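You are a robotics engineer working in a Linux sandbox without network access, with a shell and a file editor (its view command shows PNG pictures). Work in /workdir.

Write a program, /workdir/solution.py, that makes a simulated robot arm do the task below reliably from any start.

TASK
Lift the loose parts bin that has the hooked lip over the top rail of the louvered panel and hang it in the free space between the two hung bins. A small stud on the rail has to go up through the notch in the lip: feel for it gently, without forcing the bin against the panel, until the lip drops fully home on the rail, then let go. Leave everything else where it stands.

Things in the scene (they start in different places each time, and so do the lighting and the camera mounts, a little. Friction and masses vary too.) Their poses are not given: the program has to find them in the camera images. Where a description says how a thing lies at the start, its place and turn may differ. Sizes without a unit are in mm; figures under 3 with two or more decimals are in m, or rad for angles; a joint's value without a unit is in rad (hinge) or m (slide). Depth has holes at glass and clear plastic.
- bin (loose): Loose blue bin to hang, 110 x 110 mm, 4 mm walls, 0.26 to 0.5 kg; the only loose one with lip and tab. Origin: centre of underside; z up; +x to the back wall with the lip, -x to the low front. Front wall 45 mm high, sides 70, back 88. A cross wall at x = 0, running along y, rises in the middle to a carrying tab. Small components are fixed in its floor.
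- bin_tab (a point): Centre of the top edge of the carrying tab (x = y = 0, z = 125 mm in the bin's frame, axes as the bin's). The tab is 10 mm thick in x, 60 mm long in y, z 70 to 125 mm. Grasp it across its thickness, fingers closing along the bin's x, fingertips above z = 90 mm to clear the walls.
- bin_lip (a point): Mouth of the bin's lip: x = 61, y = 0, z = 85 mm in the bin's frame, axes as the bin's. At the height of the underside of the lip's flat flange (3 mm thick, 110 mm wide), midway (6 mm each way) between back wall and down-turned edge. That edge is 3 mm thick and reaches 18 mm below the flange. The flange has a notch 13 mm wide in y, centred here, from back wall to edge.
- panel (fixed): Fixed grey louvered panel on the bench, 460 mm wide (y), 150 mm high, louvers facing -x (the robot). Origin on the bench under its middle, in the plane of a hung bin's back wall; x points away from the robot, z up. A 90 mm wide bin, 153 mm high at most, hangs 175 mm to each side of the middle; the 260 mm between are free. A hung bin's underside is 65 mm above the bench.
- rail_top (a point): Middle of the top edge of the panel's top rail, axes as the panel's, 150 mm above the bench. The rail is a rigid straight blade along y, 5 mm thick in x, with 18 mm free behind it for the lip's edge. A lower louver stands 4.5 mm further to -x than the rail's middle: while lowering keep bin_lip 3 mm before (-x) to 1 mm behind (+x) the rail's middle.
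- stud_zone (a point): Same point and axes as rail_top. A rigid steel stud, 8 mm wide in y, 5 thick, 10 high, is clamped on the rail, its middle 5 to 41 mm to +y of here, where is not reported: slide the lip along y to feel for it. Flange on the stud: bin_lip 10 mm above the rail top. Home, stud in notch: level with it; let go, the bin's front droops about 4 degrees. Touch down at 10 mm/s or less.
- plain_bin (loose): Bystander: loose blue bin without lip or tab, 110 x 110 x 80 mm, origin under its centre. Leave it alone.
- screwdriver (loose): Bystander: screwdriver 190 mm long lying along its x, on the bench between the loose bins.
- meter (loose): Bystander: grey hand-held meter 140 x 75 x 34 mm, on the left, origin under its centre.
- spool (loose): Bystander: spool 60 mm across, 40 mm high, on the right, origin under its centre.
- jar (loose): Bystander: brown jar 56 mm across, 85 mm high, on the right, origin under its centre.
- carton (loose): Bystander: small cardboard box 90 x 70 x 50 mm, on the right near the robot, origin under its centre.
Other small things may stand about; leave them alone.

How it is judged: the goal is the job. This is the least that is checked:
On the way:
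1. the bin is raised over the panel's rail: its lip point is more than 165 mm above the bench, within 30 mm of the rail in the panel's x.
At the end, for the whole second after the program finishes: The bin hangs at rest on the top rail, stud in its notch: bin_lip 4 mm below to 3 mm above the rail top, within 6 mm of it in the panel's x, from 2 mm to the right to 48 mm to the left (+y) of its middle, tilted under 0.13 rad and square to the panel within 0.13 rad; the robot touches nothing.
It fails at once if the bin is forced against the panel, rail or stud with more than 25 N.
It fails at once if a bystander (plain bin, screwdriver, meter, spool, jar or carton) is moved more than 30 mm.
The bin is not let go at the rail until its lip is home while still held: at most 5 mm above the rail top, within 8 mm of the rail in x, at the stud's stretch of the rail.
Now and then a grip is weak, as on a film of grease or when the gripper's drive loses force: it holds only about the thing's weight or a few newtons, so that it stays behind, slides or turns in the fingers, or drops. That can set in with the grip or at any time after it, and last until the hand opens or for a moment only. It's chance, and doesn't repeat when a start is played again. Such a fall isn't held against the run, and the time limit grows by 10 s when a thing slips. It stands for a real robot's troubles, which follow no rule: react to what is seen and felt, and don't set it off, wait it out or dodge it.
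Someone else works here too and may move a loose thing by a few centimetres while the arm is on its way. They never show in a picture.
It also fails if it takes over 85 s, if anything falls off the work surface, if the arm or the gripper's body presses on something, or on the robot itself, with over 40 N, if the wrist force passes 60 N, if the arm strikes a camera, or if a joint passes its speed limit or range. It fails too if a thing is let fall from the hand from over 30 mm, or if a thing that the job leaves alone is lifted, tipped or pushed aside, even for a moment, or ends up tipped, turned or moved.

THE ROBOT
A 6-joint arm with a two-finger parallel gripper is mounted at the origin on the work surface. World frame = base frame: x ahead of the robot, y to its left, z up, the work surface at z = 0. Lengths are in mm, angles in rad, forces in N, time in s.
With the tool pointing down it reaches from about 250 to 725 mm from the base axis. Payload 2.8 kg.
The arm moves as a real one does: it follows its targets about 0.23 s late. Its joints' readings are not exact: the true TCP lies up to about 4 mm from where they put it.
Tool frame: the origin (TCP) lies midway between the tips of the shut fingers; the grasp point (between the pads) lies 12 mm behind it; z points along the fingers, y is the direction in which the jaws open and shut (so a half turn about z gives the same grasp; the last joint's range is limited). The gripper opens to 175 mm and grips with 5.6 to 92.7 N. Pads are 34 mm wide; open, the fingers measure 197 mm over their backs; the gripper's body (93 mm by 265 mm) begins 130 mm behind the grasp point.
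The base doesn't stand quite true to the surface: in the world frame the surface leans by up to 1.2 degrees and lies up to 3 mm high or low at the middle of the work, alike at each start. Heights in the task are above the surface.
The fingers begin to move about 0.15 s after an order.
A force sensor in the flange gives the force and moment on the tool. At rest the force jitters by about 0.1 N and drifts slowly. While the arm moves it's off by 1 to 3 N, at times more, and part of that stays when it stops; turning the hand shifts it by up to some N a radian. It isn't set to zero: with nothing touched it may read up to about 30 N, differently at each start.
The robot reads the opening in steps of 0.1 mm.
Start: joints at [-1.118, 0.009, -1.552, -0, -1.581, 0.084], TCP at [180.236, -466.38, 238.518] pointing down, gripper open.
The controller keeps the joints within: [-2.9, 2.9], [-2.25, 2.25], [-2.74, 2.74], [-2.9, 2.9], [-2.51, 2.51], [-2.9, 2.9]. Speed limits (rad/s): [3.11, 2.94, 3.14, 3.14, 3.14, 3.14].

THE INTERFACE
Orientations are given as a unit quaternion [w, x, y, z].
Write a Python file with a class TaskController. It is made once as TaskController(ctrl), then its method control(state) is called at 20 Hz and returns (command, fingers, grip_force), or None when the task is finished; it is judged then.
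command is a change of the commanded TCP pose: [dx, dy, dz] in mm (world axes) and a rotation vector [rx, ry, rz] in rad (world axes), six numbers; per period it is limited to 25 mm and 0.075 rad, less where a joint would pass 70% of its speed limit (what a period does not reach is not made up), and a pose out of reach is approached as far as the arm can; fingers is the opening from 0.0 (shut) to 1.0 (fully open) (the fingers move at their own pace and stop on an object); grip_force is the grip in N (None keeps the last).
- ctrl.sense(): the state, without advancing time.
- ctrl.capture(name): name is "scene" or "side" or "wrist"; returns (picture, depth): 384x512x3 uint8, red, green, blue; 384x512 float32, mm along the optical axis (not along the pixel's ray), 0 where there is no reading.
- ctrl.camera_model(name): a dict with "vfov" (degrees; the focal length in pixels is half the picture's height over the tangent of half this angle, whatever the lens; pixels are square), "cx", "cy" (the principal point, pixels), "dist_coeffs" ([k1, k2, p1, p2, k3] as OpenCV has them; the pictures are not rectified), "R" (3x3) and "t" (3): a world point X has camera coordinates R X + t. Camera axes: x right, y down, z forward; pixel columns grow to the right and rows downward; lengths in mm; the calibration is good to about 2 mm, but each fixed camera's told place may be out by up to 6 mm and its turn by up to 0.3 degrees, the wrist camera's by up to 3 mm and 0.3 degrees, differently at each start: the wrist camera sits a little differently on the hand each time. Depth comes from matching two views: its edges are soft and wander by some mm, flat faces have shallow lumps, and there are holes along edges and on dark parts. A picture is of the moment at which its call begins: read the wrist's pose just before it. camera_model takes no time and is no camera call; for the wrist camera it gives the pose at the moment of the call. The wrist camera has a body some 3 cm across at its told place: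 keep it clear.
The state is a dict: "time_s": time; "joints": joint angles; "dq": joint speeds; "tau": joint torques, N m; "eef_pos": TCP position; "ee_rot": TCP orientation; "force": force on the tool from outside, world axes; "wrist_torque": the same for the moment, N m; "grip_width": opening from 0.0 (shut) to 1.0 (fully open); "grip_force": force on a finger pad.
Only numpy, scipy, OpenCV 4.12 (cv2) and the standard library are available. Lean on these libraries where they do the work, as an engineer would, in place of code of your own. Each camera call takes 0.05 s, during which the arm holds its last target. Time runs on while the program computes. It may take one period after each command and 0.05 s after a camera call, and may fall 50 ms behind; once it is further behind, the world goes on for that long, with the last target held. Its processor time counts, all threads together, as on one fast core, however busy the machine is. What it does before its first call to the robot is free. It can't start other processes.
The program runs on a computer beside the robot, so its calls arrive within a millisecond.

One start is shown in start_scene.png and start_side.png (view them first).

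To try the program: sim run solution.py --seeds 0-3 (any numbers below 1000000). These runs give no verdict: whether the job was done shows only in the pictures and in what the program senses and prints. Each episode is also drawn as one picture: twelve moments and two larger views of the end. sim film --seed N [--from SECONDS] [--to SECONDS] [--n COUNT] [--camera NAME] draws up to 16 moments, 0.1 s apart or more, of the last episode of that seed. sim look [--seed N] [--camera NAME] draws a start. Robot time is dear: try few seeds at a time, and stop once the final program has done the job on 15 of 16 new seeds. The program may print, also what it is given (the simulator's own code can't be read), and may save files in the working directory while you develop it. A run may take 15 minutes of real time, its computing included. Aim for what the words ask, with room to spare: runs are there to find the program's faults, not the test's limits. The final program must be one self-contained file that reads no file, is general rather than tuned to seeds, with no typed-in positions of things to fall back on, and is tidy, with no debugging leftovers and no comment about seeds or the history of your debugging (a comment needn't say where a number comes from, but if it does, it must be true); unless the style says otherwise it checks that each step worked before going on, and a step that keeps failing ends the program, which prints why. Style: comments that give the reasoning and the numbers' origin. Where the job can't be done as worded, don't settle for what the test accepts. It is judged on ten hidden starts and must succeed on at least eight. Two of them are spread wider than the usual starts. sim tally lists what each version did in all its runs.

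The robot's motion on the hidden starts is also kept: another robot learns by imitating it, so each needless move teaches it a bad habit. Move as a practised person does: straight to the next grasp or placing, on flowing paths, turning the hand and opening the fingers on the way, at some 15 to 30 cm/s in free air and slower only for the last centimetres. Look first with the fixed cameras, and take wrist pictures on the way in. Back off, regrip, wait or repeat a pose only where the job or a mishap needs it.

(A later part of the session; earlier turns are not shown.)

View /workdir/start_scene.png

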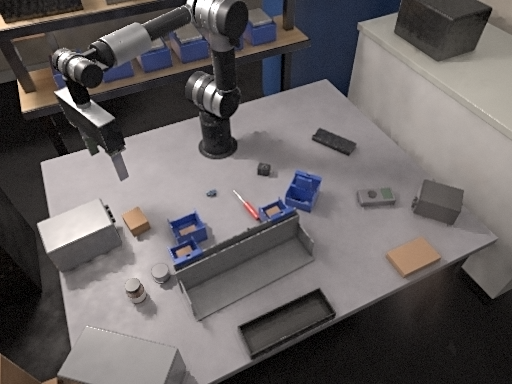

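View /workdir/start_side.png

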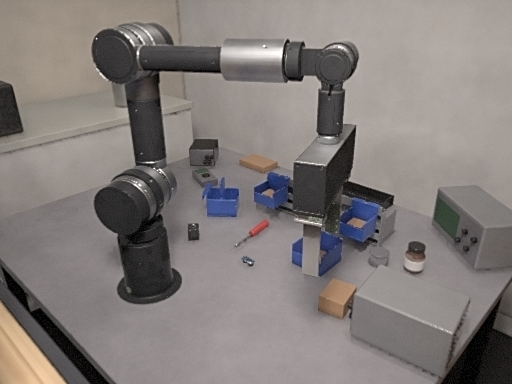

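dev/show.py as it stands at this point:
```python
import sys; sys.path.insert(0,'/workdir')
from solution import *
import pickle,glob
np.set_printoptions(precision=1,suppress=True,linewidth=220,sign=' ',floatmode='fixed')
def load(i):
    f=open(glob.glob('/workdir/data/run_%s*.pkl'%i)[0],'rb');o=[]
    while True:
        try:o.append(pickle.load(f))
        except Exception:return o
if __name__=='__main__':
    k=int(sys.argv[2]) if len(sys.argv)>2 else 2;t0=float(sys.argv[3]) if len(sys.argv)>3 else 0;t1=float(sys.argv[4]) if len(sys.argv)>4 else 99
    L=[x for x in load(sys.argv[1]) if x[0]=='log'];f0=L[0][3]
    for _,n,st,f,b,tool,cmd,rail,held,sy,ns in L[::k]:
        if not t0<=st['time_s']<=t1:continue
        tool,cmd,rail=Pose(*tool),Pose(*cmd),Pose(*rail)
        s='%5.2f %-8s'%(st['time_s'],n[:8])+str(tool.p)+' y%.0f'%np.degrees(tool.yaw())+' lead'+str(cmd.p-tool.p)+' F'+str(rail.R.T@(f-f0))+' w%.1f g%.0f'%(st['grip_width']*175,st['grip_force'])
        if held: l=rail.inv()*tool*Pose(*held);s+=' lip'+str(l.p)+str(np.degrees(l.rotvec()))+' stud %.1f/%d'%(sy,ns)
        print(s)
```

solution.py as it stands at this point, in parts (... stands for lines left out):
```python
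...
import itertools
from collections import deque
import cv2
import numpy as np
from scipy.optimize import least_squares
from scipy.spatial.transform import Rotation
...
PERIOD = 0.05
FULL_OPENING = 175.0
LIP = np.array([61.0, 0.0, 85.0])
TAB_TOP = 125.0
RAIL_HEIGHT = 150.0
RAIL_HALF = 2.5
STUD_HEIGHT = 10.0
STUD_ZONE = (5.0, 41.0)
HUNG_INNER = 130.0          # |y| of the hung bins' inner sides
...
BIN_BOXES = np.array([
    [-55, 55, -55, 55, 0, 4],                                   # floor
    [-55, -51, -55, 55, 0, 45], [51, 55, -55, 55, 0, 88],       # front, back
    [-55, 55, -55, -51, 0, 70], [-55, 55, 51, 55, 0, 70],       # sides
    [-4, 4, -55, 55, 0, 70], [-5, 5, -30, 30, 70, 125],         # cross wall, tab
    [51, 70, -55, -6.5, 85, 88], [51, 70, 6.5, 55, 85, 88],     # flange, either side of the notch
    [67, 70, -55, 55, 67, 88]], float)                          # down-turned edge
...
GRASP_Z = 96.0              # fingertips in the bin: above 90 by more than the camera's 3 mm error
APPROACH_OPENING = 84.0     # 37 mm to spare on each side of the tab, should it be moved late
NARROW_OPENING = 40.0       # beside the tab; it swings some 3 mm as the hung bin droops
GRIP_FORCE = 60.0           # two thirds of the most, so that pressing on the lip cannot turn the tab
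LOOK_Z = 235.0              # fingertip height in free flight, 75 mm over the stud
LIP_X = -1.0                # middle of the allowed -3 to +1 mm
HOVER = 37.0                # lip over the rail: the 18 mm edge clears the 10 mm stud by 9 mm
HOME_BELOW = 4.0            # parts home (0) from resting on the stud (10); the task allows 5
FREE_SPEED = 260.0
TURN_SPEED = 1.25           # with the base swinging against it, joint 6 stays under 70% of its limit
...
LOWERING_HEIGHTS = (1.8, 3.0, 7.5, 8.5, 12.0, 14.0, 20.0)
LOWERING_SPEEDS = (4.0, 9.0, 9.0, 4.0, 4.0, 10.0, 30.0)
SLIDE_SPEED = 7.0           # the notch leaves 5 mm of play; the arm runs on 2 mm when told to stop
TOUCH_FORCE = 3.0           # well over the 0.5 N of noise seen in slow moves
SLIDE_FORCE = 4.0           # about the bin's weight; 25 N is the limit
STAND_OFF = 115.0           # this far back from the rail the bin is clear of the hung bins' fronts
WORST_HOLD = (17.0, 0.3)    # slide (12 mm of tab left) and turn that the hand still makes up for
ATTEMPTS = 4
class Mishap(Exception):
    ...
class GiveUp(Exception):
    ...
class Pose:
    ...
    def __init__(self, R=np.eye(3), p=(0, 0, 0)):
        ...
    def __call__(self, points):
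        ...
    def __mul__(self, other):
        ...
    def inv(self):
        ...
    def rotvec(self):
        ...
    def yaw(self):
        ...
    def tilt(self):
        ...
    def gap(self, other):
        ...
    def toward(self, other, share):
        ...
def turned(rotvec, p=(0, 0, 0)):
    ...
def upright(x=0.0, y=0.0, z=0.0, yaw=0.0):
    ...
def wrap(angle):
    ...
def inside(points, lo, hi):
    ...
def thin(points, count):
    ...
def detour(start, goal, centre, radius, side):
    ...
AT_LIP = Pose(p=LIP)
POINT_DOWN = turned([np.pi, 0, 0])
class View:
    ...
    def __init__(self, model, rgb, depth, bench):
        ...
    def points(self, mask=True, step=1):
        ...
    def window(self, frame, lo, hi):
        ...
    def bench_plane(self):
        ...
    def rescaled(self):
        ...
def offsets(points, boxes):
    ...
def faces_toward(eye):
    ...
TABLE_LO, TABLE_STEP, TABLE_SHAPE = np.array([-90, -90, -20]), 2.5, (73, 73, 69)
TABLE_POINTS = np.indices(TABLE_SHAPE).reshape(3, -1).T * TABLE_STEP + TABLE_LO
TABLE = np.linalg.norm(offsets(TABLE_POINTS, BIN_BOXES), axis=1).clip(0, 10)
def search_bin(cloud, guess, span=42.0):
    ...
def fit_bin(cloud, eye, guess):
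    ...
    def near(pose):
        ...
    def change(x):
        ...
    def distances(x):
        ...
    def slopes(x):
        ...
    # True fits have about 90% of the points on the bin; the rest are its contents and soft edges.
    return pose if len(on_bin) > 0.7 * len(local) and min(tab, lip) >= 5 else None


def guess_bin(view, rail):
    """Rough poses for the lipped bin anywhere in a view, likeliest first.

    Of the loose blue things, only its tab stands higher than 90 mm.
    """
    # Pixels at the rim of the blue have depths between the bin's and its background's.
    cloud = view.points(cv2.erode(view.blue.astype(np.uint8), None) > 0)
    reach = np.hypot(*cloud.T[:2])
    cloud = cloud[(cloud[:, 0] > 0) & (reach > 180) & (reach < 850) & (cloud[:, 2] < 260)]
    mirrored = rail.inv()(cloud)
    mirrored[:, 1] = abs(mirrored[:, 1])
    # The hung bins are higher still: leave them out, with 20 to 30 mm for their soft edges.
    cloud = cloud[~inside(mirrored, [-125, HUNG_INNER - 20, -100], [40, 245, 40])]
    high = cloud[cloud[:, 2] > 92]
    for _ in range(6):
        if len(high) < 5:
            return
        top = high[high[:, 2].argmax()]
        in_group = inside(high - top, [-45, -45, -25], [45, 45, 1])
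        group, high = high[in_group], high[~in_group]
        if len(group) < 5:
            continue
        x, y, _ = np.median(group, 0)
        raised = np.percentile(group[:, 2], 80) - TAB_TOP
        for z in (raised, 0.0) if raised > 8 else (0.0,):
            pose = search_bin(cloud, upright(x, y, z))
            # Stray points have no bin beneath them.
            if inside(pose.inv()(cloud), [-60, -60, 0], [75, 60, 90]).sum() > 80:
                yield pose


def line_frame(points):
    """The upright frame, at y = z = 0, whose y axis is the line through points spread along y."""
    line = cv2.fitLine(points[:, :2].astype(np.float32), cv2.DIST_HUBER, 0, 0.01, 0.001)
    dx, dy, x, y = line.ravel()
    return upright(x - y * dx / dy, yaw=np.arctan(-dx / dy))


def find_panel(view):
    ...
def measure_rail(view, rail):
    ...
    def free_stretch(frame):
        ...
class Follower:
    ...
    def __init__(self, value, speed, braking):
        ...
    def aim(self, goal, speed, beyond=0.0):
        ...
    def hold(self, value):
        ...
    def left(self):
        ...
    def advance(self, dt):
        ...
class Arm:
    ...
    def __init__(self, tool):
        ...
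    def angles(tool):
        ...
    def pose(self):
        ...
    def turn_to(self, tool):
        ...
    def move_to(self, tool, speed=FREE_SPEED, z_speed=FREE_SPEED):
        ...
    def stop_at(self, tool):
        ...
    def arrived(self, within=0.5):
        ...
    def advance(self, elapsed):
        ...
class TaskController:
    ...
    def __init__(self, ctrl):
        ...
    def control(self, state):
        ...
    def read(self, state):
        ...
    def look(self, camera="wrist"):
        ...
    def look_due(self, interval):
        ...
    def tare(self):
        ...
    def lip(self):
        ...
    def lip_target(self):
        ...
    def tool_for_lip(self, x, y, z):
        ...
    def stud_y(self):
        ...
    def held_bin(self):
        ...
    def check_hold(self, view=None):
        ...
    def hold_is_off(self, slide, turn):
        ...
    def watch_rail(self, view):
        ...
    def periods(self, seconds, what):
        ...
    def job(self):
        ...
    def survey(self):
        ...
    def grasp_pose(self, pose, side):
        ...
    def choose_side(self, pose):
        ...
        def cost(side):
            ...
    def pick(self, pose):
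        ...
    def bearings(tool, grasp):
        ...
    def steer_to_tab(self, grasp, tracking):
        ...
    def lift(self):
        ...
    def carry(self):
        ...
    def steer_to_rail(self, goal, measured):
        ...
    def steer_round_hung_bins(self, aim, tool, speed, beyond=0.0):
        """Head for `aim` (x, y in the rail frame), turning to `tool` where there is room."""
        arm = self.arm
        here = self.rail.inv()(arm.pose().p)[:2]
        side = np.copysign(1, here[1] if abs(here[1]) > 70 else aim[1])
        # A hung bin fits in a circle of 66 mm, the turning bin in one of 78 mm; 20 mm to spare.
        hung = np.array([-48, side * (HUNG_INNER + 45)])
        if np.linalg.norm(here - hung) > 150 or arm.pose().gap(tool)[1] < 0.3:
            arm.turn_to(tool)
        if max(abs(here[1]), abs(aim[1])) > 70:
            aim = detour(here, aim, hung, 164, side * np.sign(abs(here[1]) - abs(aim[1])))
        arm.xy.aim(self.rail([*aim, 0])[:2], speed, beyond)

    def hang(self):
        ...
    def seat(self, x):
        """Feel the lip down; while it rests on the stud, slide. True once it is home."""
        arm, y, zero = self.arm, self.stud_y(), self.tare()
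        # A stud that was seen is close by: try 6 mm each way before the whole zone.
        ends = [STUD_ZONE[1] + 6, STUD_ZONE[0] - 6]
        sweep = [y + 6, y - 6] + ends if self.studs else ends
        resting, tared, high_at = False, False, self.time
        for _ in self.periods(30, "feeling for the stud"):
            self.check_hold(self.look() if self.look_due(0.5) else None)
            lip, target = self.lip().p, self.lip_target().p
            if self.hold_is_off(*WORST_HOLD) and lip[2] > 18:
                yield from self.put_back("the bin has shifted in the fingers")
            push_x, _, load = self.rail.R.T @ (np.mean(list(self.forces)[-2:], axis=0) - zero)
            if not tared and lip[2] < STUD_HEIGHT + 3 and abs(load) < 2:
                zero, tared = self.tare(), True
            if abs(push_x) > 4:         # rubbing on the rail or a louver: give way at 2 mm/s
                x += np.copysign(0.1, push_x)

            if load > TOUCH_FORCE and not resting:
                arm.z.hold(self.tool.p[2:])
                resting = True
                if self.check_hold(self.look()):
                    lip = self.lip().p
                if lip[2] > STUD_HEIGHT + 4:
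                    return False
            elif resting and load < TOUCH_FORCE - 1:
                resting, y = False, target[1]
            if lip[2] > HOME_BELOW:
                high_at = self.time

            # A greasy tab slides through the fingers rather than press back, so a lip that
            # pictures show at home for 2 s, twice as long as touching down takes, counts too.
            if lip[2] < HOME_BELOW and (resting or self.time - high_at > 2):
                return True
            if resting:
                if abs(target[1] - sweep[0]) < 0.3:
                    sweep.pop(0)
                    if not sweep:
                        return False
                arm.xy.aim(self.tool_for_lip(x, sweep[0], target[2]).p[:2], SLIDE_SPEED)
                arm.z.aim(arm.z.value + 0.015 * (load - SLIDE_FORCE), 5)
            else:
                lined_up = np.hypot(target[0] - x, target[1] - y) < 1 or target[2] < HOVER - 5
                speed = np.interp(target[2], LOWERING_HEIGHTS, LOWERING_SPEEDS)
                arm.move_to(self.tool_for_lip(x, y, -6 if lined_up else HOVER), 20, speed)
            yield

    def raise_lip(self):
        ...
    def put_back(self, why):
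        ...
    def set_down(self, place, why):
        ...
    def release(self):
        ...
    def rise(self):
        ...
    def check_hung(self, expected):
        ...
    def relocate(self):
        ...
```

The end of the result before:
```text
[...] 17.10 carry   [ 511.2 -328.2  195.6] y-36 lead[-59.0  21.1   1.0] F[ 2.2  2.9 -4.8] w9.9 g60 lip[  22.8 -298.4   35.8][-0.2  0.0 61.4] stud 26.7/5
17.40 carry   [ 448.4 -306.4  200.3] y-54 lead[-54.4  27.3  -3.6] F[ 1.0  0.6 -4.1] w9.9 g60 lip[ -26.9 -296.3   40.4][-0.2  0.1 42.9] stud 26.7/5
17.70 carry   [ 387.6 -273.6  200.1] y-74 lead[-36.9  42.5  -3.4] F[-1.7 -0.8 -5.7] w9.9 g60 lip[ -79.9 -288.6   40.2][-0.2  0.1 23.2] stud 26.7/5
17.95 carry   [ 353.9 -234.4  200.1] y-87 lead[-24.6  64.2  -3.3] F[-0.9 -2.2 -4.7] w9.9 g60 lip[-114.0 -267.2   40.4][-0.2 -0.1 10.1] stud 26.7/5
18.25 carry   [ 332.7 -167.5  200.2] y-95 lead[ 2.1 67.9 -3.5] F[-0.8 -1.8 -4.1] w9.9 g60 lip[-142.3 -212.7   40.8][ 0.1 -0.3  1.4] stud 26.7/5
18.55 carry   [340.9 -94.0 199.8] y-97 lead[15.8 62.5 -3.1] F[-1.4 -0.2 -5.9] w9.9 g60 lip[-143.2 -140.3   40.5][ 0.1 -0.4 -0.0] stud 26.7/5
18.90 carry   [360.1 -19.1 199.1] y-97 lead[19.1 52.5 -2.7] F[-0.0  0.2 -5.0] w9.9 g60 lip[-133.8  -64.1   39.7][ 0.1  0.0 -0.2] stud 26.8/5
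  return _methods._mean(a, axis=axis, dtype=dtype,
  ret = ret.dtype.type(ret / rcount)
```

```bash
cd /workdir/dev; cat > t6.py <<'E'
from show import *
import os
for f in sorted(glob.glob('/workdir/data/run_*')):
    D=load(os.path.basename(f)[4:-4]);P=[x for x in D if x[0]=='pic'];L=[x for x in D if x[0]=='log'];b=Pose(*L[0][4]);F0=Pose(*L[0][7]);F=Pose(*L[-1][7])
    g=[l for l in L if l[1] in('lift','carry')][0];B=Pose(*g[5])*Pose(*g[8])*AT_LIP.inv()
    s='%-12s rail%s err%s %4.1f bin%s %4.0f'%(os.path.basename(f)[4:-4],F.p[:2],(F.inv()*F0).p[:2],np.degrees((F.inv()*F0).yaw()),B.p[:2],np.degrees(B.yaw()))
    for x in P[:2]:
        v=View(x[3],x[4],x[5],b).rescaled();G=list(guess_bin(v,F0));c=v.points(cv2.erode(v.blue.astype(np.uint8),None)>0)
        s+=' | '+' '.join('(%.0f,%.0fdeg n%d z%.0f)'%(np.linalg.norm((q.p-B.p)[:2]),np.degrees(wrap(q.yaw()-B.yaw())),(k:=inside(q.inv()(c),[-45,-45,92],[45,45,140])).sum(),c[k,2].max() if k.any() else 0) for q in G[:3])
    print(s)
E
python3 t6.py; sed -n 1,135p ../solution.py
```

```text
1341_112     rail[ 677.6   56.6] err[-3.8  1.1]  0.2 bin[ 447.5  403.9]   54 | (5,-4deg n11 z112) | (13,-4deg n77 z115)
170_1088     rail[ 686.1   65.9] err[ 4.9 -5.2] -0.4 bin[ 397.8 -345.0]   39 | (10,1deg n83 z121) (8,1deg n83 z121) | (17,1deg n154 z126) (16,1deg n155 z126) (17,1deg n155 z126)
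22_56        rail[ 645.7   69.3] err[14.2 -7.1]  0.0 bin[ 391.9  265.0]   62 |  | (36,-2deg n94 z117)
262_1344     rail[682.6 -31.4] err[ 3.7 -1.8]  0.3 bin[ 460.5  146.9]  -34 | (11,-6deg n56 z116) | 
262_232      rail[652.6 -68.4] err[11.6 -2.4] -1.0 bin[ 357.2  292.0]  -29 | (22,-1deg n71 z120) (21,-1deg n71 z120) | 
285_2608     rail[ 700.4   47.5] err[ 6.2 -2.6] -0.2 bin[ 440.8  307.5]   42 | (39,-2deg n13 z107) | (20,-2deg n82 z114)
319_1067     rail[668.9  -7.1] err[ 0.7  0.7] -0.6 bin[ 442.7 -370.4]  147 | (3,-7deg n129 z128) (2,3deg n129 z128) | (7,3deg n53 z117)
382_1979     rail[625.2 -51.2] err[ 5.5  1.4] -0.7 bin[ 339.9  260.8]   52 |  | (17,-2deg n96 z122) (15,-2deg n96 z122)
44_415       rail[ 561.5   20.3] err[ 5.8  7.0]  0.2 bin[ 545.9 -340.5]   67 | (20,3deg n49 z116) | (17,3deg n115 z121) (19,3deg n115 z121)
465_1486     rail[ 581.1  127.0] err[16.0 -8.3]  0.2 bin[ 486.6 -240.3]  -81 | (16,1deg n71 z122) (18,1deg n71 z122) | (616,-149deg n30 z110)
539_2        rail[636.0 -40.3] err[ 9.0 -4.5] -0.4 bin[ 333.8  333.8]  -54 | (37,4deg n49 z119) (36,4deg n49 z119) | 
594_397      rail[701.5 -30.1] err[ 2.0  3.6] -0.2 bin[ 364.5 -259.8]  -30 | (24,-0deg n75 z117) (72,180deg n9 z117) | (16,180deg n36 z127) (14,180deg n36 z127)
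597_1520     rail[674.8 -12.3] err[ 7.6 -3.0] -0.1 bin[ 366.9 -338.1]  143 | (12,-3deg n68 z119) (11,-3deg n68 z119) | (6,-3deg n30 z135) (3,-3deg n30 z135)
737_564      rail[699.4 -16.4] err[ 2.7 -1.1]  0.2 bin[ 541.1 -190.4] -179 | (5,-1deg n97 z121) (3,-1deg n97 z121) | 
892_569      rail[ 595.3 -114.3] err[ 2.4 -3.4]  0.2 bin[ 447.5  191.1] -135 | (7,5deg n18 z121) | (8,5deg n88 z121) (10,5deg n88 z121)
"""Hang the lipped parts bin on the top rail of the louvered panel.

1. The fixed cameras give the bench's lean and rough places of panel and bin.
2. The wrist camera follows the bin on the way in, since someone may move it.
3. While the bin is carried, the wrist camera measures both the lip in the hand and the rail,
   so that the camera's mounting error and the arm's joint errors drop out of their difference.
4. The lip is lowered by feel where the stud was seen, and slid along if it lands on the stud.
5. The fingers open once touch and picture agree that the lip is home.

Units: mm, rad, N, s. Poses are in the bench frame (the world frame levelled to the bench), save
where a name says otherwise. The rail frame has the panel's axes and its origin at rail_top.
"""
import itertools
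from collections import deque

import cv2
import numpy as np
from scipy.optimize import least_squares
from scipy.spatial.transform import Rotation

cv2.setNumThreads(1)

# ---- Sizes from the task description ----
PERIOD = 0.05
FULL_OPENING = 175.0
LIP = np.array([61.0, 0.0, 85.0])
TAB_TOP = 125.0
RAIL_HEIGHT = 150.0
RAIL_HALF = 2.5
STUD_HEIGHT = 10.0
STUD_ZONE = (5.0, 41.0)
HUNG_INNER = 130.0          # |y| of the hung bins' inner sides
# The bin as boxes (x0, x1, y0, y1, z0, z1). The cross wall's size is read from wrist depth.
BIN_BOXES = np.array([
    [-55, 55, -55, 55, 0, 4],                                   # floor
    [-55, -51, -55, 55, 0, 45], [51, 55, -55, 55, 0, 88],       # front, back
    [-55, 55, -55, -51, 0, 70], [-55, 55, 51, 55, 0, 70],       # sides
    [-4, 4, -55, 55, 0, 70], [-5, 5, -30, 30, 70, 125],         # cross wall, tab
    [51, 70, -55, -6.5, 85, 88], [51, 70, 6.5, 55, 85, 88],     # flange, either side of the notch
    [67, 70, -55, 55, 67, 88]], float)                          # down-turned edge

# ---- Choices ----
GRASP_Z = 96.0              # fingertips in the bin: above 90 by more than the camera's 3 mm error
APPROACH_OPENING = 84.0     # 37 mm to spare on each side of the tab, should it be moved late
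NARROW_OPENING = 40.0       # beside the tab; it swings some 3 mm as the hung bin droops
GRIP_FORCE = 60.0           # two thirds of the most, so that pressing on the lip cannot turn the tab
LOOK_Z = 235.0              # fingertip height in free flight, 75 mm over the stud
LIP_X = -1.0                # middle of the allowed -3 to +1 mm
HOVER = 37.0                # lip over the rail: the 18 mm edge clears the 10 mm stud by 9 mm
HOME_BELOW = 4.0            # parts home (0) from resting on the stud (10); the task allows 5
FREE_SPEED = 260.0
TURN_SPEED = 1.25           # with the base swinging against it, joint 6 stays under 70% of its limit
# Lowering speed by lip height. The arm is stiff downward (12 N/mm, measured) and runs on for
# 0.15 s, so where it may touch, on the stud and at home, 4 mm/s keeps the force under 10 N.
LOWERING_HEIGHTS = (1.8, 3.0, 7.5, 8.5, 12.0, 14.0, 20.0)
LOWERING_SPEEDS = (4.0, 9.0, 9.0, 4.0, 4.0, 10.0, 30.0)
SLIDE_SPEED = 7.0           # the notch leaves 5 mm of play; the arm runs on 2 mm when told to stop
TOUCH_FORCE = 3.0           # well over the 0.5 N of noise seen in slow moves
SLIDE_FORCE = 4.0           # about the bin's weight; 25 N is the limit
STAND_OFF = 115.0           # this far back from the rail the bin is clear of the hung bins' fronts
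WORST_HOLD = (17.0, 0.3)    # slide (12 mm of tab left) and turn that the hand still makes up for
ATTEMPTS = 4


class Mishap(Exception):
    """A step did not work. The bin is not in the hand, so the job can start over."""


class GiveUp(Exception):
    """The job cannot go on safely."""


# ======================================== Geometry ========================================

class Pose:
    """A rigid transform with rotation matrix R and position p."""

    def __init__(self, R=np.eye(3), p=(0, 0, 0)):
        self.R, self.p = R, np.asarray(p, float)

    def __call__(self, points):
        return np.asarray(points) @ self.R.T + self.p

    def __mul__(self, other):
        return Pose(self.R @ other.R, self(other.p))

    def inv(self):
        return Pose(self.R.T, -self.p @ self.R)

    def rotvec(self):
        return cv2.Rodrigues(self.R)[0].ravel()

    def yaw(self):
        return np.arctan2(self.R[1, 0], self.R[0, 0])

    def tilt(self):
        return np.arccos(np.clip(self.R[2, 2], -1, 1))

    def gap(self, other):
        """Distance and angle to another pose."""
        step = self.inv() * other
        return np.linalg.norm(step.p), np.linalg.norm(step.rotvec())

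    def toward(self, other, share):
        step = self.inv() * other
        return self * turned(share * step.rotvec(), share * step.p)


def turned(rotvec, p=(0, 0, 0)):
    return Pose(cv2.Rodrigues(np.asarray(rotvec, float))[0], p)


def upright(x=0.0, y=0.0, z=0.0, yaw=0.0):
    return turned([0, 0, yaw], [x, y, z])


def wrap(angle):
    return (angle + np.pi) % (2 * np.pi) - np.pi


def inside(points, lo, hi):
    return ((points > lo) & (points < hi)).all(1)


def thin(points, count):
    """At most `count` of the points, evenly picked."""
    return points[np.linspace(0, len(points) - 1, min(count, len(points))).astype(int)]


def detour(start, goal, centre, radius, side):
    """The point to head for so as to pass a circle on the way from start to goal (all 2-D).

    side is +1 to go round it anticlockwise, -1 for clockwise.
    """
    to_centre, to_goal = centre - start, goal - start
```

```bash
cd /workdir/dev; cat > t7.py <<'E'
from show import *
import os
for f in sorted(glob.glob('/workdir/data/run_*')):
    D=load(os.path.basename(f)[4:-4]);P=[x for x in D if x[0]=='pic'];L=[x for x in D if x[0]=='log'];b=Pose(*L[0][4]);F0=Pose(*L[0][7])
    g=[l for l in L if l[1] in('lift','carry')][0];B=Pose(*g[5])*Pose(*g[8])*AT_LIP.inv();s='%-10s'%os.path.basename(f)[4:-4]
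    for x in P[:2]:
        v=View(x[3],x[4],x[5],b).rescaled()
        for m in (v.blue,cv2.erode(v.blue.astype(np.uint8),None)>0):
            c=v.points(m);r=np.hypot(*c.T[:2]);c=c[(c[:,0]>0)&(r>180)&(r<850)&(c[:,2]<260)];q=F0.inv()(c);q[:,1]=abs(q[:,1]);c=c[~inside(q,[-125,110,-100],[40,245,40])]
            k=np.hypot(*(c-B.p).T[:2])<120
            s+=' | '+' vs '.join('%3.0f/%3.0f'%tuple(np.sort(np.r_[np.zeros(9),c[j,2]])[[-1,-8]]) for j in(k,~k))
    print(s)
E
python3 t7.py
```

```text
1341_112   | 115/101 vs  73/ 69 | 112/100 vs  72/ 68 | 118/113 vs 193/120 | 115/112 vs 125/ 70
170_1088   | 123/119 vs  71/ 67 | 121/119 vs  70/ 66 | 128/121 vs 153/ 64 | 126/121 vs  66/ 63
22_56      | 111/ 99 vs  74/ 70 |  99/ 82 vs  71/ 68 | 117/113 vs  78/ 72 | 117/113 vs  72/ 71
262_1344   | 121/114 vs  78/ 72 | 116/113 vs  75/ 69 | 103/ 91 vs 200/125 |  94/ 87 vs 125/ 71
262_232    | 120/115 vs  75/ 73 | 120/115 vs  75/ 73 | 101/ 92 vs 242/187 |  96/ 88 vs 165/127
285_2608   | 107/100 vs  72/ 69 | 107/100 vs  72/ 68 | 118/113 vs 126/ 74 | 114/112 vs  78/ 70
319_1067   | 128/123 vs  77/ 74 | 128/123 vs  77/ 74 | 119/115 vs 103/ 70 | 117/114 vs  71/ 68
382_1979   | 106/ 91 vs  78/ 71 |  96/ 80 vs  77/ 70 | 128/114 vs 245/127 | 122/113 vs 170/ 76
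44_415     | 116/110 vs  80/ 73 | 116/110 vs  80/ 73 | 140/121 vs 249/134 | 121/119 vs 134/ 70
465_1486   | 122/117 vs  77/ 71 | 122/117 vs  77/ 70 | 113/ 95 vs 117/113 | 105/ 89 vs 117/105
539_2      | 122/118 vs  76/ 72 | 119/115 vs  76/ 72 | 105/ 82 vs  85/ 75 |  82/ 74 vs  75/ 73
594_397    | 117/112 vs  70/ 66 | 117/112 vs  70/ 66 | 144/121 vs 233/ 65 | 127/117 vs  95/ 63
597_1520   | 122/120 vs  74/ 71 | 119/116 vs  74/ 69 | 135/118 vs 195/126 | 135/115 vs  75/ 67
737_564    | 121/116 vs  80/ 67 | 121/116 vs  72/ 66 | 122/ 89 vs 228/ 69 |  96/ 84 vs  75/ 66
892_569    | 121/109 vs  70/ 67 | 121/109 vs  69/ 66 | 121/117 vs 135/106 | 121/116 vs 106/ 81
```

```bash
cd /workdir; python3 - <<'E'
s=open('solution.py').read()
def rep(a,b):
    global s
    assert s.count(a)==1,a
    s=s.replace(a,b)
rep("    Of the loose blue things, only its tab stands higher than 90 mm.\n","    It is the highest loose blue thing: tab 125 mm and lip 88 mm, to the plain bin's 80 mm.\n")
a=s.index("    high = cloud[cloud[:, 2] > 92]");b=s.index("def line_frame")
s=s[:a]+'''    high = cloud[cloud[:, 2] > 65]
    for _ in range(6):
        if not len(high):
            return
        top = high[high[:, 2].argmax()]
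        in_group = inside(high - top, [-45, -45, -25], [45, 45, 1])
        group, high = high[in_group], high[~in_group]
        # The top may be the lip, if the tab is seen edge-on: centre on the blue around it.
        around = cloud[np.hypot(*(cloud - top).T[:2]) < 90]
        if len(group) < 5 or len(around) < 80:      # stray points, with no bin beneath them
            continue
        x, y = (np.median(group, 0) + np.percentile(around, [3, 97], axis=0).mean(0))[:2] / 2
        raised = np.percentile(group[:, 2], 80) - TAB_TOP
        for z in (raised, 0.0) if raised > 8 else (0.0,):
            yield search_bin(cloud, upright(x, y, z))


'''+s[b:]
rep("78 mm; 20 mm to spare.","78 mm; the rest of\n        # the 180 mm is for the rough panel pose and for the lagging arm cutting the bend.")
rep("hung, 164,","hung, 180,")
rep("""            self.check_hold(self.look() if self.look_due(0.5) else None)
""","""            fast = self.lip().p[2] > 18     # where a slip that goes unseen would matter most
            self.check_hold(self.look() if self.look_due(0.25 if fast else 0.5) else None)
""")
rep("push_x, _, load = self","push_x, push_y, load = self")
rep("""                if abs(target[1] - sweep[0]) < 0.3:
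""","""                to_go = sweep[0] - target[1]
                if abs(to_go) < 0.3 or -np.sign(to_go) * push_y > 9:    # sliding takes 3 N
""")
rep("if lip[2] < HOME_BELOW and (resting","if lip[2] < HOME_BELOW and abs(lip[0]) < 6 and (resting")
rep("5. The fingers open once touch and picture agree that the lip is home.","5. The fingers open once the lip is felt to rest at the height of home; a last picture checks it.")
open('solution.py','w').write(s)
E
cd dev; python3 t6.py | cut -c1-190; cat > t8.py <<'E'
from show import *
import os
n=acc=0
for f in sorted(glob.glob('/workdir/data/run_*')):
    D=load(os.path.basename(f)[4:-4]);P=[x for x in D if x[0]=='pic' and x[1]=='wrist'];L=[x for x in D if x[0]=='log'];b=Pose(*L[0][4]);F=Pose(*L[-1][7])
    for x in P[::5]:
        v=View(x[3],x[4],x[5],b);c=v.points(v.blue,2)
        pl=c[(c[:,2]<85)&(c[:,2]>60)]
        for g in list(guess_bin(v,F))+[search_bin(c,F*upright(-50,s*175,-85)) for s in(-1,1)]:
            p=fit_bin(c,v.camera.p,g);n+=1
            if p is not None:
                acc+=1;q=p.inv()(c);t=inside(q,[-6,-30,120],[6,30,128]).sum()
                if t<8 or p.p[2]<-12:print('suspicious',f[-14:],x[2]['time_s'],(F.inv()*p).p,np.degrees(p.rotvec()),t)
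print(n,acc)
E
python3 t8.py
```

```text
1341_112     rail[ 677.6   56.6] err[-3.8  1.1]  0.2 bin[ 447.5  403.9]   54 | (7,-4deg n11 z112) (5,-4deg n11 z112) (7,-4deg n11 z112) | (13,-4deg n77 z115) (14,-4deg n77 z115) (14,-4deg n7
170_1088     rail[ 686.1   65.9] err[ 4.9 -5.2] -0.4 bin[ 397.8 -345.0]   39 | (12,1deg n83 z121) (10,1deg n83 z121) (11,1deg n83 z121) | (16,1deg n155 z126) (20,1deg n155 z126) (16,1deg n15
22_56        rail[ 645.7   69.3] err[14.2 -7.1]  0.0 bin[ 391.9  265.0]   62 | (21,-2deg n1 z99) (24,-2deg n1 z99) (22,-2deg n1 z99) | (39,-2deg n94 z117) (40,-2deg n94 z117) (41,-2deg n94 z
262_1344     rail[682.6 -31.4] err[ 3.7 -1.8]  0.3 bin[ 460.5  146.9]  -34 | (10,-6deg n56 z116) (11,-6deg n56 z116) (11,-6deg n56 z116) | (6,4deg n2 z94) (11,4deg n2 z94) (421,34deg n0 z0)
262_232      rail[652.6 -68.4] err[11.6 -2.4] -1.0 bin[ 357.2  292.0]  -29 | (18,-1deg n71 z120) (20,-1deg n71 z120) (22,-1deg n71 z120) | (13,-1deg n4 z96) (572,29deg n3 z95)
285_2608     rail[ 700.4   47.5] err[ 6.2 -2.6] -0.2 bin[ 440.8  307.5]   42 | (37,-2deg n13 z107) (38,-2deg n13 z107) (43,-2deg n13 z107) | (22,-2deg n82 z114) (23,-2deg n82 z114) (30,-2deg
319_1067     rail[668.9  -7.1] err[ 0.7  0.7] -0.6 bin[ 442.7 -370.4]  147 | (3,-7deg n129 z128) (3,3deg n129 z128) (1,3deg n129 z128) | (5,3deg n53 z117) (10,3deg n53 z117) (616,-157deg n0 
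382_1979     rail[625.2 -51.2] err[ 5.5  1.4] -0.7 bin[ 339.9  260.8]   52 | (15,-2deg n2 z96) (517,-42deg n0 z0) | (16,-12deg n96 z122) (17,-2deg n96 z122) (18,-12deg n96 z122)
44_415       rail[ 561.5   20.3] err[ 5.8  7.0]  0.2 bin[ 545.9 -340.5]   67 | (20,-7deg n49 z116) (24,3deg n49 z116) (19,-7deg n49 z116) | (18,3deg n115 z121) (13,3deg n115 z121) (13,3deg n
465_1486     rail[ 581.1  127.0] err[16.0 -8.3]  0.2 bin[ 486.6 -240.3]  -81 | (17,1deg n71 z122) (19,1deg n71 z122) (20,1deg n71 z122) | (30,-39deg n1 z95)
539_2        rail[636.0 -40.3] err[ 9.0 -4.5] -0.4 bin[ 333.8  333.8]  -54 | (40,4deg n49 z119) (39,4deg n49 z119) (42,4deg n49 z119) | (40,-176deg n0 z0) (649,44deg n0 z0)
594_397      rail[701.5 -30.1] err[ 2.0  3.6] -0.2 bin[ 364.5 -259.8]  -30 | (23,-0deg n75 z117) (25,-0deg n75 z117) (26,-0deg n75 z117) | (15,180deg n36 z127) (10,170deg n36 z127) (17,180de
597_1520     rail[674.8 -12.3] err[ 7.6 -3.0] -0.1 bin[ 366.9 -338.1]  143 | (13,-3deg n68 z119) (14,-3deg n68 z119) (13,-3deg n68 z119) | (3,-3deg n30 z135) (5,7deg n30 z135) (6,7deg n30 z1
737_564      rail[699.4 -16.4] err[ 2.7 -1.1]  0.2 bin[ 541.1 -190.4] -179 | (4,-1deg n97 z121) (4,-1deg n97 z121) (8,-1deg n97 z121) | (18,-31deg n0 z0) (61,9deg n0 z0) (513,-161deg n0 z0)
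892_569      rail[ 595.3 -114.3] err[ 2.4 -3.4]  0.2 bin[ 447.5  191.1] -135 | (6,5deg n18 z121) (6,5deg n18 z121) (6,-5deg n18 z121) | (7,5deg n88 z121) (9,5deg n88 z121) (446,-125deg n0 z0
1297 307
```

```bash
cd /workdir; sed -n 135,620p solution.py; awk 'length>100{print FILENAME": "FNR": "length}' solution.py
```

```text
    to_centre, to_goal = centre - start, goal - start
    distance, length = np.linalg.norm(to_centre), np.linalg.norm(to_goal)
    radius = min(radius, np.linalg.norm(goal - centre))
    # From inside the circle, the heading turns outward by up to 1 rad more than the tangent.
    clear = np.arcsin(min(radius / distance, 1)) + np.clip((radius - distance) / 40, 0, 1)
    bearing = np.arctan2(to_centre[1], to_centre[0])
    off = -side * wrap(np.arctan2(to_goal[1], to_goal[0]) - bearing)
    if abs(off) >= clear or length ** 2 < max(distance ** 2 - radius ** 2, 30 ** 2):
        return goal
    heading = bearing - side * clear
    return start + length * np.array([np.cos(heading), np.sin(heading)])


AT_LIP = Pose(p=LIP)
POINT_DOWN = turned([np.pi, 0, 0])


# ========================================= Vision =========================================

class View:
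    """One colour and depth picture, giving points in the bench frame."""

    def __init__(self, model, rgb, depth, bench):
        focal = rgb.shape[0] / 2 / np.tan(np.radians(model["vfov"]) / 2)
        self.K = np.array([[focal, 0, model["cx"]], [0, focal, model["cy"]], [0, 0, 1]])
        self.distortion = np.asarray(model["dist_coeffs"], float)
        self.camera = bench.inv() * Pose(np.asarray(model["R"]), model["t"]).inv()
        self.depth = depth
        # Blue's lead over the other channels, as a share of it, holds in light and in shade.
        red, green, blue = cv2.split(rgb.astype(np.float32))
        self.blue = blue - np.maximum(red, green) > 0.22 * (blue + 12)

    def points(self, mask=True, step=1):
        rows, cols = np.multiply(np.nonzero((mask & (self.depth > 0))[::step, ::step]), step)
        if not len(rows):
            return np.zeros((0, 3))
        pixels = np.c_[cols, rows].astype(float)[:, None]
        rays = cv2.undistortPoints(pixels, self.K, self.distortion)[:, 0]
        return self.camera(np.c_[rays, np.ones(len(rays))] * self.depth[rows, cols, None])

    def window(self, frame, lo, hi):
        """Mask of the pixels in which a box, given in `frame`, appears."""
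        corners = self.camera.inv()(frame(list(itertools.product(*zip(lo, hi)))))
        pixels = cv2.projectPoints(corners, np.zeros(3), np.zeros(3), self.K, None)[0]
        mask = np.zeros(self.depth.shape, np.uint8)
        return cv2.fillConvexPoly(mask, cv2.convexHull(pixels.astype(np.int32)), 1) > 0

    def bench_plane(self):
        """The bench's slopes in x and y, and its height at the middle of the work."""
        middle = np.array([450, 0, 0])
        p = self.points(step=8) - middle
        p = p[inside(p, [-400, -600, -30], [400, 600, 30])]
        if len(p) < 100:
            raise GiveUp("the bench is not in view")
        terms, keep = np.c_[p[:, :2], np.ones(len(p))], slice(None)
        for band in (10, 6, 4, 3, 3):       # closing in on the depth noise of 1 to 2 mm
            plane = np.linalg.lstsq(terms[keep], p[keep, 2], rcond=None)[0]
            keep = abs(p[:, 2] - terms @ plane) < band
        return plane

    def rescaled(self):
        """Scale the depth to put the bench at z = 0: the fixed cameras are off by up to 12 mm."""
        height = self.camera.p[2]
        self.depth = self.depth * np.float32(height / (height - self.bench_plane()[2]))
        return self


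def offsets(points, boxes):
    """For each point, the vector to it from the nearest of the boxes."""
    p = points.T[:, None].astype(np.float32)
    bounds = boxes.T[..., None].astype(np.float32)
    d = p - np.minimum(np.maximum(p, bounds[0::2]), bounds[1::2])
    return d[:, (d * d).sum(0).argmin(0), np.arange(len(points))].T.astype(float)


def faces_toward(eye):
    """The bin's faces that look toward a camera, as flat boxes.

    Its walls are only 3 to 4 mm thick: a fit to all faces can settle on their hidden sides.
    """
    faces = []
    for box, axis, upper in itertools.product(BIN_BOXES, range(3), (False, True)):
        level = box[2 * axis + upper]
        if (eye[axis] > level) == upper:
            faces.append(box.copy())
            faces[-1][2 * axis:2 * axis + 2] = level
    return np.array(faces)


# Distance to the bin as a table, capped at 10 mm, for trying thousands of poses in one period.
TABLE_LO, TABLE_STEP, TABLE_SHAPE = np.array([-90, -90, -20]), 2.5, (73, 73, 69)
TABLE_POINTS = np.indices(TABLE_SHAPE).reshape(3, -1).T * TABLE_STEP + TABLE_LO
TABLE = np.linalg.norm(offsets(TABLE_POINTS, BIN_BOXES), axis=1).clip(0, 10)


def search_bin(cloud, guess, span=42.0):
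    """The best pose on a grid of 6 mm and 10 degrees, any way round, within `span` of a guess."""
    local = guess.inv()(cloud)
    local = thin(local[(np.hypot(*local.T[:2]) < 85 + span) & (abs(local[:, 2] - 72) < 64)], 120)
    if len(local) < 30:
        return guess
    steps = np.arange(-span, span + 1, 6.0)
    shifts = np.array(list(itertools.product(steps, steps, [0])))
    trials = []
    for yaw in np.radians(np.arange(0, 360, 10)):
        cells = (upright(yaw=-yaw)(local) - TABLE_LO - shifts[:, None]) / TABLE_STEP + 0.5
        cost = TABLE[np.ravel_multi_index(cells.astype(int).T, TABLE_SHAPE, mode="clip")].mean(0)
        trials.append((cost.min(), yaw, cost.argmin()))
    _, yaw, shift = min(trials)
    return guess * upright(yaw=yaw) * Pose(p=shifts[shift])


def fit_bin(cloud, eye, guess):
    """Refine a pose against blue points seen from `eye`. None unless they show the lipped bin."""
    middle, lever = np.array([0, 0, 60.0]), 50.0    # turns are in mm at this lever, about the middle

    def near(pose):
        local = pose.inv()(cloud)
        return thin(local[inside(local, [-63, -63, -10], [78, 63, 135])], 500)

    def change(x):
        return turned(x[3:] / lever, x[:3] + middle) * Pose(p=-middle)

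    def distances(x):
        return np.linalg.norm(offsets(change(x)(local), faces), axis=1)

    def slopes(x):
        points = change(x)(local)
        normals = offsets(points, faces)
        normals /= np.linalg.norm(normals, axis=1, keepdims=True) + 1e-9
        return np.c_[normals, np.cross(points - middle, normals) / lever]

    pose = guess
    for _ in range(3):
        local, faces = near(pose), faces_toward(pose.inv()(eye))
        if len(local) < 150:
            return None
        x = least_squares(distances, np.zeros(6), slopes, x_scale=5.0, loss="soft_l1",
                          f_scale=0.7, max_nfev=15, xtol=1e-2, ftol=1e-3).x
        pose = pose * change(x).inv()
        if abs(x).max() < 4:                # else other points now lie near the bin
            break
    local = near(pose)
    on_bin = local[np.linalg.norm(offsets(local, BIN_BOXES), axis=1) < 2]
    tab = inside(on_bin, [-10, -35, 90], [10, 35, 135]).sum()
    lip = inside(on_bin, [50, -60, 75], [75, 60, 95]).sum()
    # True fits have about 90% of the points on the bin; the rest are its contents and soft edges.
    return pose if len(on_bin) > 0.7 * len(local) and min(tab, lip) >= 5 else None


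def guess_bin(view, rail):
    """Rough poses for the lipped bin anywhere in a view, likeliest first.

    It is the highest loose blue thing: tab 125 mm and lip 88 mm, to the plain bin's 80 mm.
    """
    # Pixels at the rim of the blue have depths between the bin's and its background's.
    cloud = view.points(cv2.erode(view.blue.astype(np.uint8), None) > 0)
    reach = np.hypot(*cloud.T[:2])
    cloud = cloud[(cloud[:, 0] > 0) & (reach > 180) & (reach < 850) & (cloud[:, 2] < 260)]
    mirrored = rail.inv()(cloud)
    mirrored[:, 1] = abs(mirrored[:, 1])
    # The hung bins are higher still: leave them out, with 20 to 30 mm for their soft edges.
    cloud = cloud[~inside(mirrored, [-125, HUNG_INNER - 20, -100], [40, 245, 40])]
    high = cloud[cloud[:, 2] > 65]
    for _ in range(6):
        if not len(high):
            return
        top = high[high[:, 2].argmax()]
        in_group = inside(high - top, [-45, -45, -25], [45, 45, 1])
        group, high = high[in_group], high[~in_group]
        # The top may be the lip, if the tab is seen edge-on: centre on the blue around it.
        around = cloud[np.hypot(*(cloud - top).T[:2]) < 90]
        if len(group) < 5 or len(around) < 80:      # stray points, with no bin beneath them
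            continue
        x, y = (np.median(group, 0) + np.percentile(around, [3, 97], axis=0).mean(0))[:2] / 2
        raised = np.percentile(group[:, 2], 80) - TAB_TOP
        for z in (raised, 0.0) if raised > 8 else (0.0,):
            yield search_bin(cloud, upright(x, y, z))


def line_frame(points):
    """The upright frame, at y = z = 0, whose y axis is the line through points spread along y."""
    line = cv2.fitLine(points[:, :2].astype(np.float32), cv2.DIST_HUBER, 0, 0.01, 0.001)
    dx, dy, x, y = line.ravel()
    return upright(x - y * dx / dy, yaw=np.arctan(-dx / dy))


def find_panel(view):
    """A rough rail frame (to some 10 mm): the long straight ridge 150 mm above the bench."""
    lo, hi = [300, -500, RAIL_HEIGHT - 20], [850, 500, RAIL_HEIGHT + 20]
    p = view.points(view.window(Pose(), lo, hi))
    p = p[inside(p, lo, hi)]
    if len(p) < 100:
        return None
    ridge = p[:0]
    for yaw in np.radians(np.arange(-60, 61, 2)):
        x, y, _ = upright(yaw=-yaw)(p).T
        strips = abs(x - thin(x, 40)[:, None]) < 20
        strip = np.nonzero(strips[strips.sum(1).argmax()])[0]
        # Other tall things may stand in line with the panel: keep the longest unbroken run.
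        strip = strip[np.argsort(y[strip])]
        run = max(np.split(strip, np.nonzero(np.diff(y[strip]) > 35)[0] + 1), key=len)
        ridge = max(ridge, p[run], key=len)
    frame = line_frame(ridge) * upright(z=RAIL_HEIGHT)
    ends = np.percentile(frame.inv()(ridge)[:, 1], [1, 99])
    if abs(np.ptp(ends) - 460) > 60:        # the panel's width
        return None
    return frame * upright(y=ends.mean())


def measure_rail(view, rail):
    """Refine the rail frame in a wrist view. Gives (frame or None, stud's place or None)."""
    lo, hi = [-35, -200, -25], [35, 200, 16]
    window = view.window(rail, lo, hi)
    grey, blue = view.points(window & ~view.blue), view.points(window & view.blue)

    def free_stretch(frame):
        local = frame.inv()(grey)
        return local[inside(local, [lo[0], 12 - HUNG_INNER, lo[2]], [hi[0], HUNG_INNER - 12, hi[2]])]

    # The ridge first: the panel's back plate, the next highest thing, ends 15 mm lower.
    p = free_stretch(rail)
    ridge = p[abs(p[:, 2]) < 9]
    if len(ridge) < 200:
        return None, None
    top = np.percentile(ridge[:, 2], 90)
    rail = rail * line_frame(ridge[abs(ridge[:, 2] - top) < 2.5]) * upright(z=top)
    # Then the front face, which soft depth edges do not shift.
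    p = free_stretch(rail)
    face = p[inside(p, [-5.5, -200, -20], [0.5, 200, -5])]
    if len(face) < 150 or np.ptp(np.percentile(face[:, 1], [5, 95])) < 90:
        return None, None
    rail = rail * line_frame(face) * upright(RAIL_HALF)
    # A hung bin's flange, 3 mm above the rail, ends at a known distance from the middle.
    p = rail.inv()(blue)
    flange = p[inside(p, [-9, -200, 0.5], [7, 200, 6.5]) & (abs(p[:, 1]) > HUNG_INNER - 25), 1]
    if len(flange) > 100:
        side = np.sign(np.median(flange))
        rail = rail * upright(y=side * (np.percentile(side * flange[side * flange > 0], 1) - HUNG_INNER))
    # The stud is a short bump on the ridge.
    p = free_stretch(rail)
    bump = p[inside(p, [-4, STUD_ZONE[0] - 14, 4], [4, STUD_ZONE[1] + 14, STUD_HEIGHT + 3]), 1]
    if len(bump) < 8 or np.std(bump) > 4:
        return rail, None
    return rail, rail([0, np.mean(np.percentile(bump, [10, 90])), 0])


# ========================================= Motion =========================================

class Follower:
    """Moves some coordinates toward a goal that may change, with bounded speed and acceleration."""

    def __init__(self, value, speed, braking):
        self.value = np.array(value, float)
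        self.goal, self.velocity = self.value.copy(), np.zeros_like(self.value)
        self.speed, self.braking = speed, braking
        self.beyond = 0.0       # the way still to go after the goal, if that is a passing point

    def aim(self, goal, speed, beyond=0.0):
        self.goal, self.speed, self.beyond = np.array(goal, float), speed, beyond

    def hold(self, value):
        self.value = np.array(value, float)
        self.velocity[:] = 0
        self.aim(value, self.speed)

    def left(self):
        return np.linalg.norm(self.goal - self.value)

    def advance(self, dt):
        # The braking parabola, eased at its foot so that the last step does not overshoot.
        ease = self.braking * PERIOD
        speed = np.sqrt(2 * self.braking * (self.left() + self.beyond) + ease ** 2) - ease
        wanted = (self.goal - self.value) / max(self.left(), 1e-9) * min(speed, self.speed)
        change = wanted - self.velocity
        self.velocity += change * min(1, 1.6 * self.braking * dt / max(np.linalg.norm(change), 1e-9))
        self.value += self.velocity * dt


class Arm:
    """The commanded TCP pose. Travel, height and turn run side by side, so the paths flow."""

    def __init__(self, tool):
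        self.xy = Follower(tool.p[:2], FREE_SPEED, 450.0)
        self.z = Follower(tool.p[2:], FREE_SPEED, 500.0)
        self.turn = Follower(self.angles(tool), TURN_SPEED, 3.0)
        self.sent = tool

    @staticmethod
    def angles(tool):
        """Two small tilts and the yaw of a hand that points down."""
        return Rotation.from_matrix((tool * POINT_DOWN).R).as_euler("XYZ")

    def pose(self):
        R = Rotation.from_euler("XYZ", self.turn.value).as_matrix()
        return Pose(R, np.r_[self.xy.value, self.z.value]) * POINT_DOWN

    def turn_to(self, tool):
        # Pointing down, joint 6 is the bearing of the TCP less the yaw: keep it off +-pi.
        angles, bearing = self.angles(tool), np.arctan2(tool.p[1], tool.p[0])
        angles[2] = bearing - wrap(bearing - angles[2])
        self.turn.aim(angles, TURN_SPEED)

    def move_to(self, tool, speed=FREE_SPEED, z_speed=FREE_SPEED):
        self.xy.aim(tool.p[:2], speed)
        self.z.aim(tool.p[2:], z_speed)
        self.turn_to(tool)

    def stop_at(self, tool):
        """Take back the lead that the target has over the lagging arm."""
        self.xy.hold(tool.p[:2])
        self.z.hold(tool.p[2:])
        self.turn.aim(self.turn.value, self.turn.speed)

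    def arrived(self, within=0.5):
        return max(self.xy.left(), self.z.left()) < within and self.turn.left() < 0.01

    def advance(self, elapsed):
        """One period's change of position and orientation.

        Time lost to a picture is made up by half, which evens the speed, unless the hand is
        turning fast: the robot cuts short a step that is too quick for a joint.
        """
        catch_up = elapsed > 1.5 * PERIOD and np.linalg.norm(self.turn.velocity) < 0.5
        for _ in range(3 if catch_up else 2):
            for follower in (self.xy, self.z, self.turn):
                follower.advance(PERIOD / 2)
        pose = self.pose()
        step = pose.p - self.sent.p
        step *= min(1, 24 / max(np.linalg.norm(step), 1e-9))
        turn = (pose * self.sent.inv()).rotvec()
        self.sent = Pose(pose.R, self.sent.p + step)
        return step, turn


# ========================================== Task ==========================================

class TaskController:
    """Each step of the job is a generator that sets the arm's goals and yields once a period."""

    def __init__(self, ctrl):
        self.ctrl = ctrl
        self.plan = self.job()
        self.bench = Pose()
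        self.arm = None
        self.opening = FULL_OPENING
        self.forces = deque(maxlen=7)
        self.commanded_at = self.looked_at = 0.0
        self.rail = None
        self.rail_sightings = 0
        self.studs = []
        self.held = None            # the lip's frame in the tool frame
        self.free_place = None      # where the bin last stood on the bench

    def control(self, state):
        self.read(state)
        self.forces.append(self.bench.R.T @ state["force"])
        try:
            next(self.plan)
        except StopIteration:
            return None
        except GiveUp as reason:
            print(f"Stopped: {reason}")
            return None
        now = self.ctrl.sense()["time_s"]
        step, turn = self.arm.advance(now - self.commanded_at)
        self.commanded_at = now
        command = np.r_[self.bench.R @ step, self.bench.R @ turn]
        return command, self.opening / FULL_OPENING, GRIP_FORCE

    # ---- Senses ----

    def read(self, state):
        R = Rotation.from_quat(state["ee_rot"], scalar_first=True).as_matrix()
        self.tool = self.bench.inv() * Pose(R, state["eef_pos"])
        self.time = state["time_s"]
        self.width = state["grip_width"] * FULL_OPENING
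        self.pinch = state["grip_force"]

    def look(self, camera="wrist"):
        self.read(self.ctrl.sense())
        self.looked_at = self.time
        model = self.ctrl.camera_model(camera)
        return View(model, *self.ctrl.capture(camera), self.bench)

    def look_due(self, interval):
        return self.time - self.looked_at > interval - PERIOD / 2

    def tare(self):
        """The force reading of the last third of a second; its zero wanders as the arm moves."""
        return np.median(self.forces, axis=0)

    def lip(self):
        """The held lip's pose in the rail frame."""
        return self.rail.inv() * self.tool * self.held

    def lip_target(self):
        """The same for the commanded pose, which leads by 0.23 s."""
        return self.rail.inv() * self.arm.pose() * self.held

    def tool_for_lip(self, x, y, z):
        return self.rail * upright(x, y, z) * self.held.inv()

    def stud_y(self):
        """Where to try for the stud: where it was seen, else at one end of its zone."""
        if not self.studs:
            return STUD_ZONE[0] + 1
        return self.rail.inv()(np.median(self.studs[-3:], axis=0))[1]

    def held_bin(self):
        return self.tool * self.held * AT_LIP.inv()

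    def check_hold(self, view=None):
        """Raise a Mishap if the bin has gone. Given a wrist view, follow the bin in the fingers
        and tell whether it was seen."""
        if self.width < 5:          # half the tab's thickness
            raise Mishap("the bin slipped out of the fingers")
        if view is None:
            return False
        cloud, pads = view.points(view.blue, step=2), upright(z=GRASP_Z + 12)
        # Between flat pads it can only slide, or turn about its own x.
        for slip in (Pose(), upright(z=-15), turned([0.35, 0, 0]), turned([-0.35, 0, 0])):
            pose = fit_bin(cloud, view.camera.p, self.held_bin() * pads * slip * pads.inv())
            if pose is not None:
                seen = self.tool.inv() * pose * AT_LIP
                shift, angle = self.held.gap(seen)
                # Differences within the fit's scatter are averaged; anything more is real.
                self.held = self.held.toward(seen, 0.4) if shift < 1.5 and angle < 0.025 else seen
                if self.hold_is_off(TAB_TOP - GRASP_Z, np.pi):
                    raise Mishap("the bin has slid out of the fingers")
                return True
        return False

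    def hold_is_off(self, slide, turn):
        """Whether the bin has slid down, or turned, in the fingers by more than this."""
        tool = AT_LIP * self.held.inv()
        return tool.p[2] > GRASP_Z + slide or (tool * POINT_DOWN).tilt() > turn

    def watch_rail(self, view):
        rail, stud = measure_rail(view, self.rail)
        if rail is not None and (self.rail_sightings < 2 or self.rail.gap(rail)[1] < 0.03):
            # Later pictures are taken nearer to the final pose, so they weigh more.
            self.rail = self.rail.toward(rail, 0.6 if self.rail_sightings else 1.0)
            self.rail_sightings += 1
        if stud is not None:
            self.studs.append(stud)

    def periods(self, seconds, what):
        """Count periods, giving up if a step takes far longer than it should."""
        deadline = self.time + seconds
        while self.time < deadline:
            yield
        raise GiveUp(f"{what} did not finish in {seconds:.0f} s")

    # ---- The job ----

    def job(self):
        pose = self.survey()
        for _ in range(ATTEMPTS):
            try:
                yield from self.pick(pose)
                yield from self.lift()
                yield from self.carry()
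                yield from self.hang()
                pose = self.held_bin()
                yield from self.release()
                yield from self.rise()
                self.check_hung(pose)
                print(f"{self.time:.1f} s: the bin hangs home on the rail")
                return
            except Mishap as mishap:
                print(f"{self.time:.1f} s: {mishap}")
            yield from self.rise()
            pose = self.relocate()
        raise GiveUp(f"the bin is not hung after {ATTEMPTS} attempts")

    def survey(self):
        """Find the bench's lean, the panel and the bin from where the arm stands."""
        views = [self.look(camera) for camera in ("scene", "side", "wrist")]
        # Each camera's turn is out by up to 0.3 degrees; their mean is better.
        slope_x, slope_y, _ = np.mean([view.bench_plane() for view in views], axis=0)
        self.bench = upright(450) * turned([slope_y, -slope_x, 0]) * upright(-450)
        for view in views:
            view.camera = self.bench.inv() * view.camera
        self.read(self.ctrl.sense())
        self.arm = Arm(self.tool)
solution.py: 46: 101
solution.py: 52: 101
solution.py: 249: 101
solution.py: 353: 101
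solution.py: 373: 105
solution.py: 410: 101
solution.py: 740: 109
solution.py: 788: 101
```

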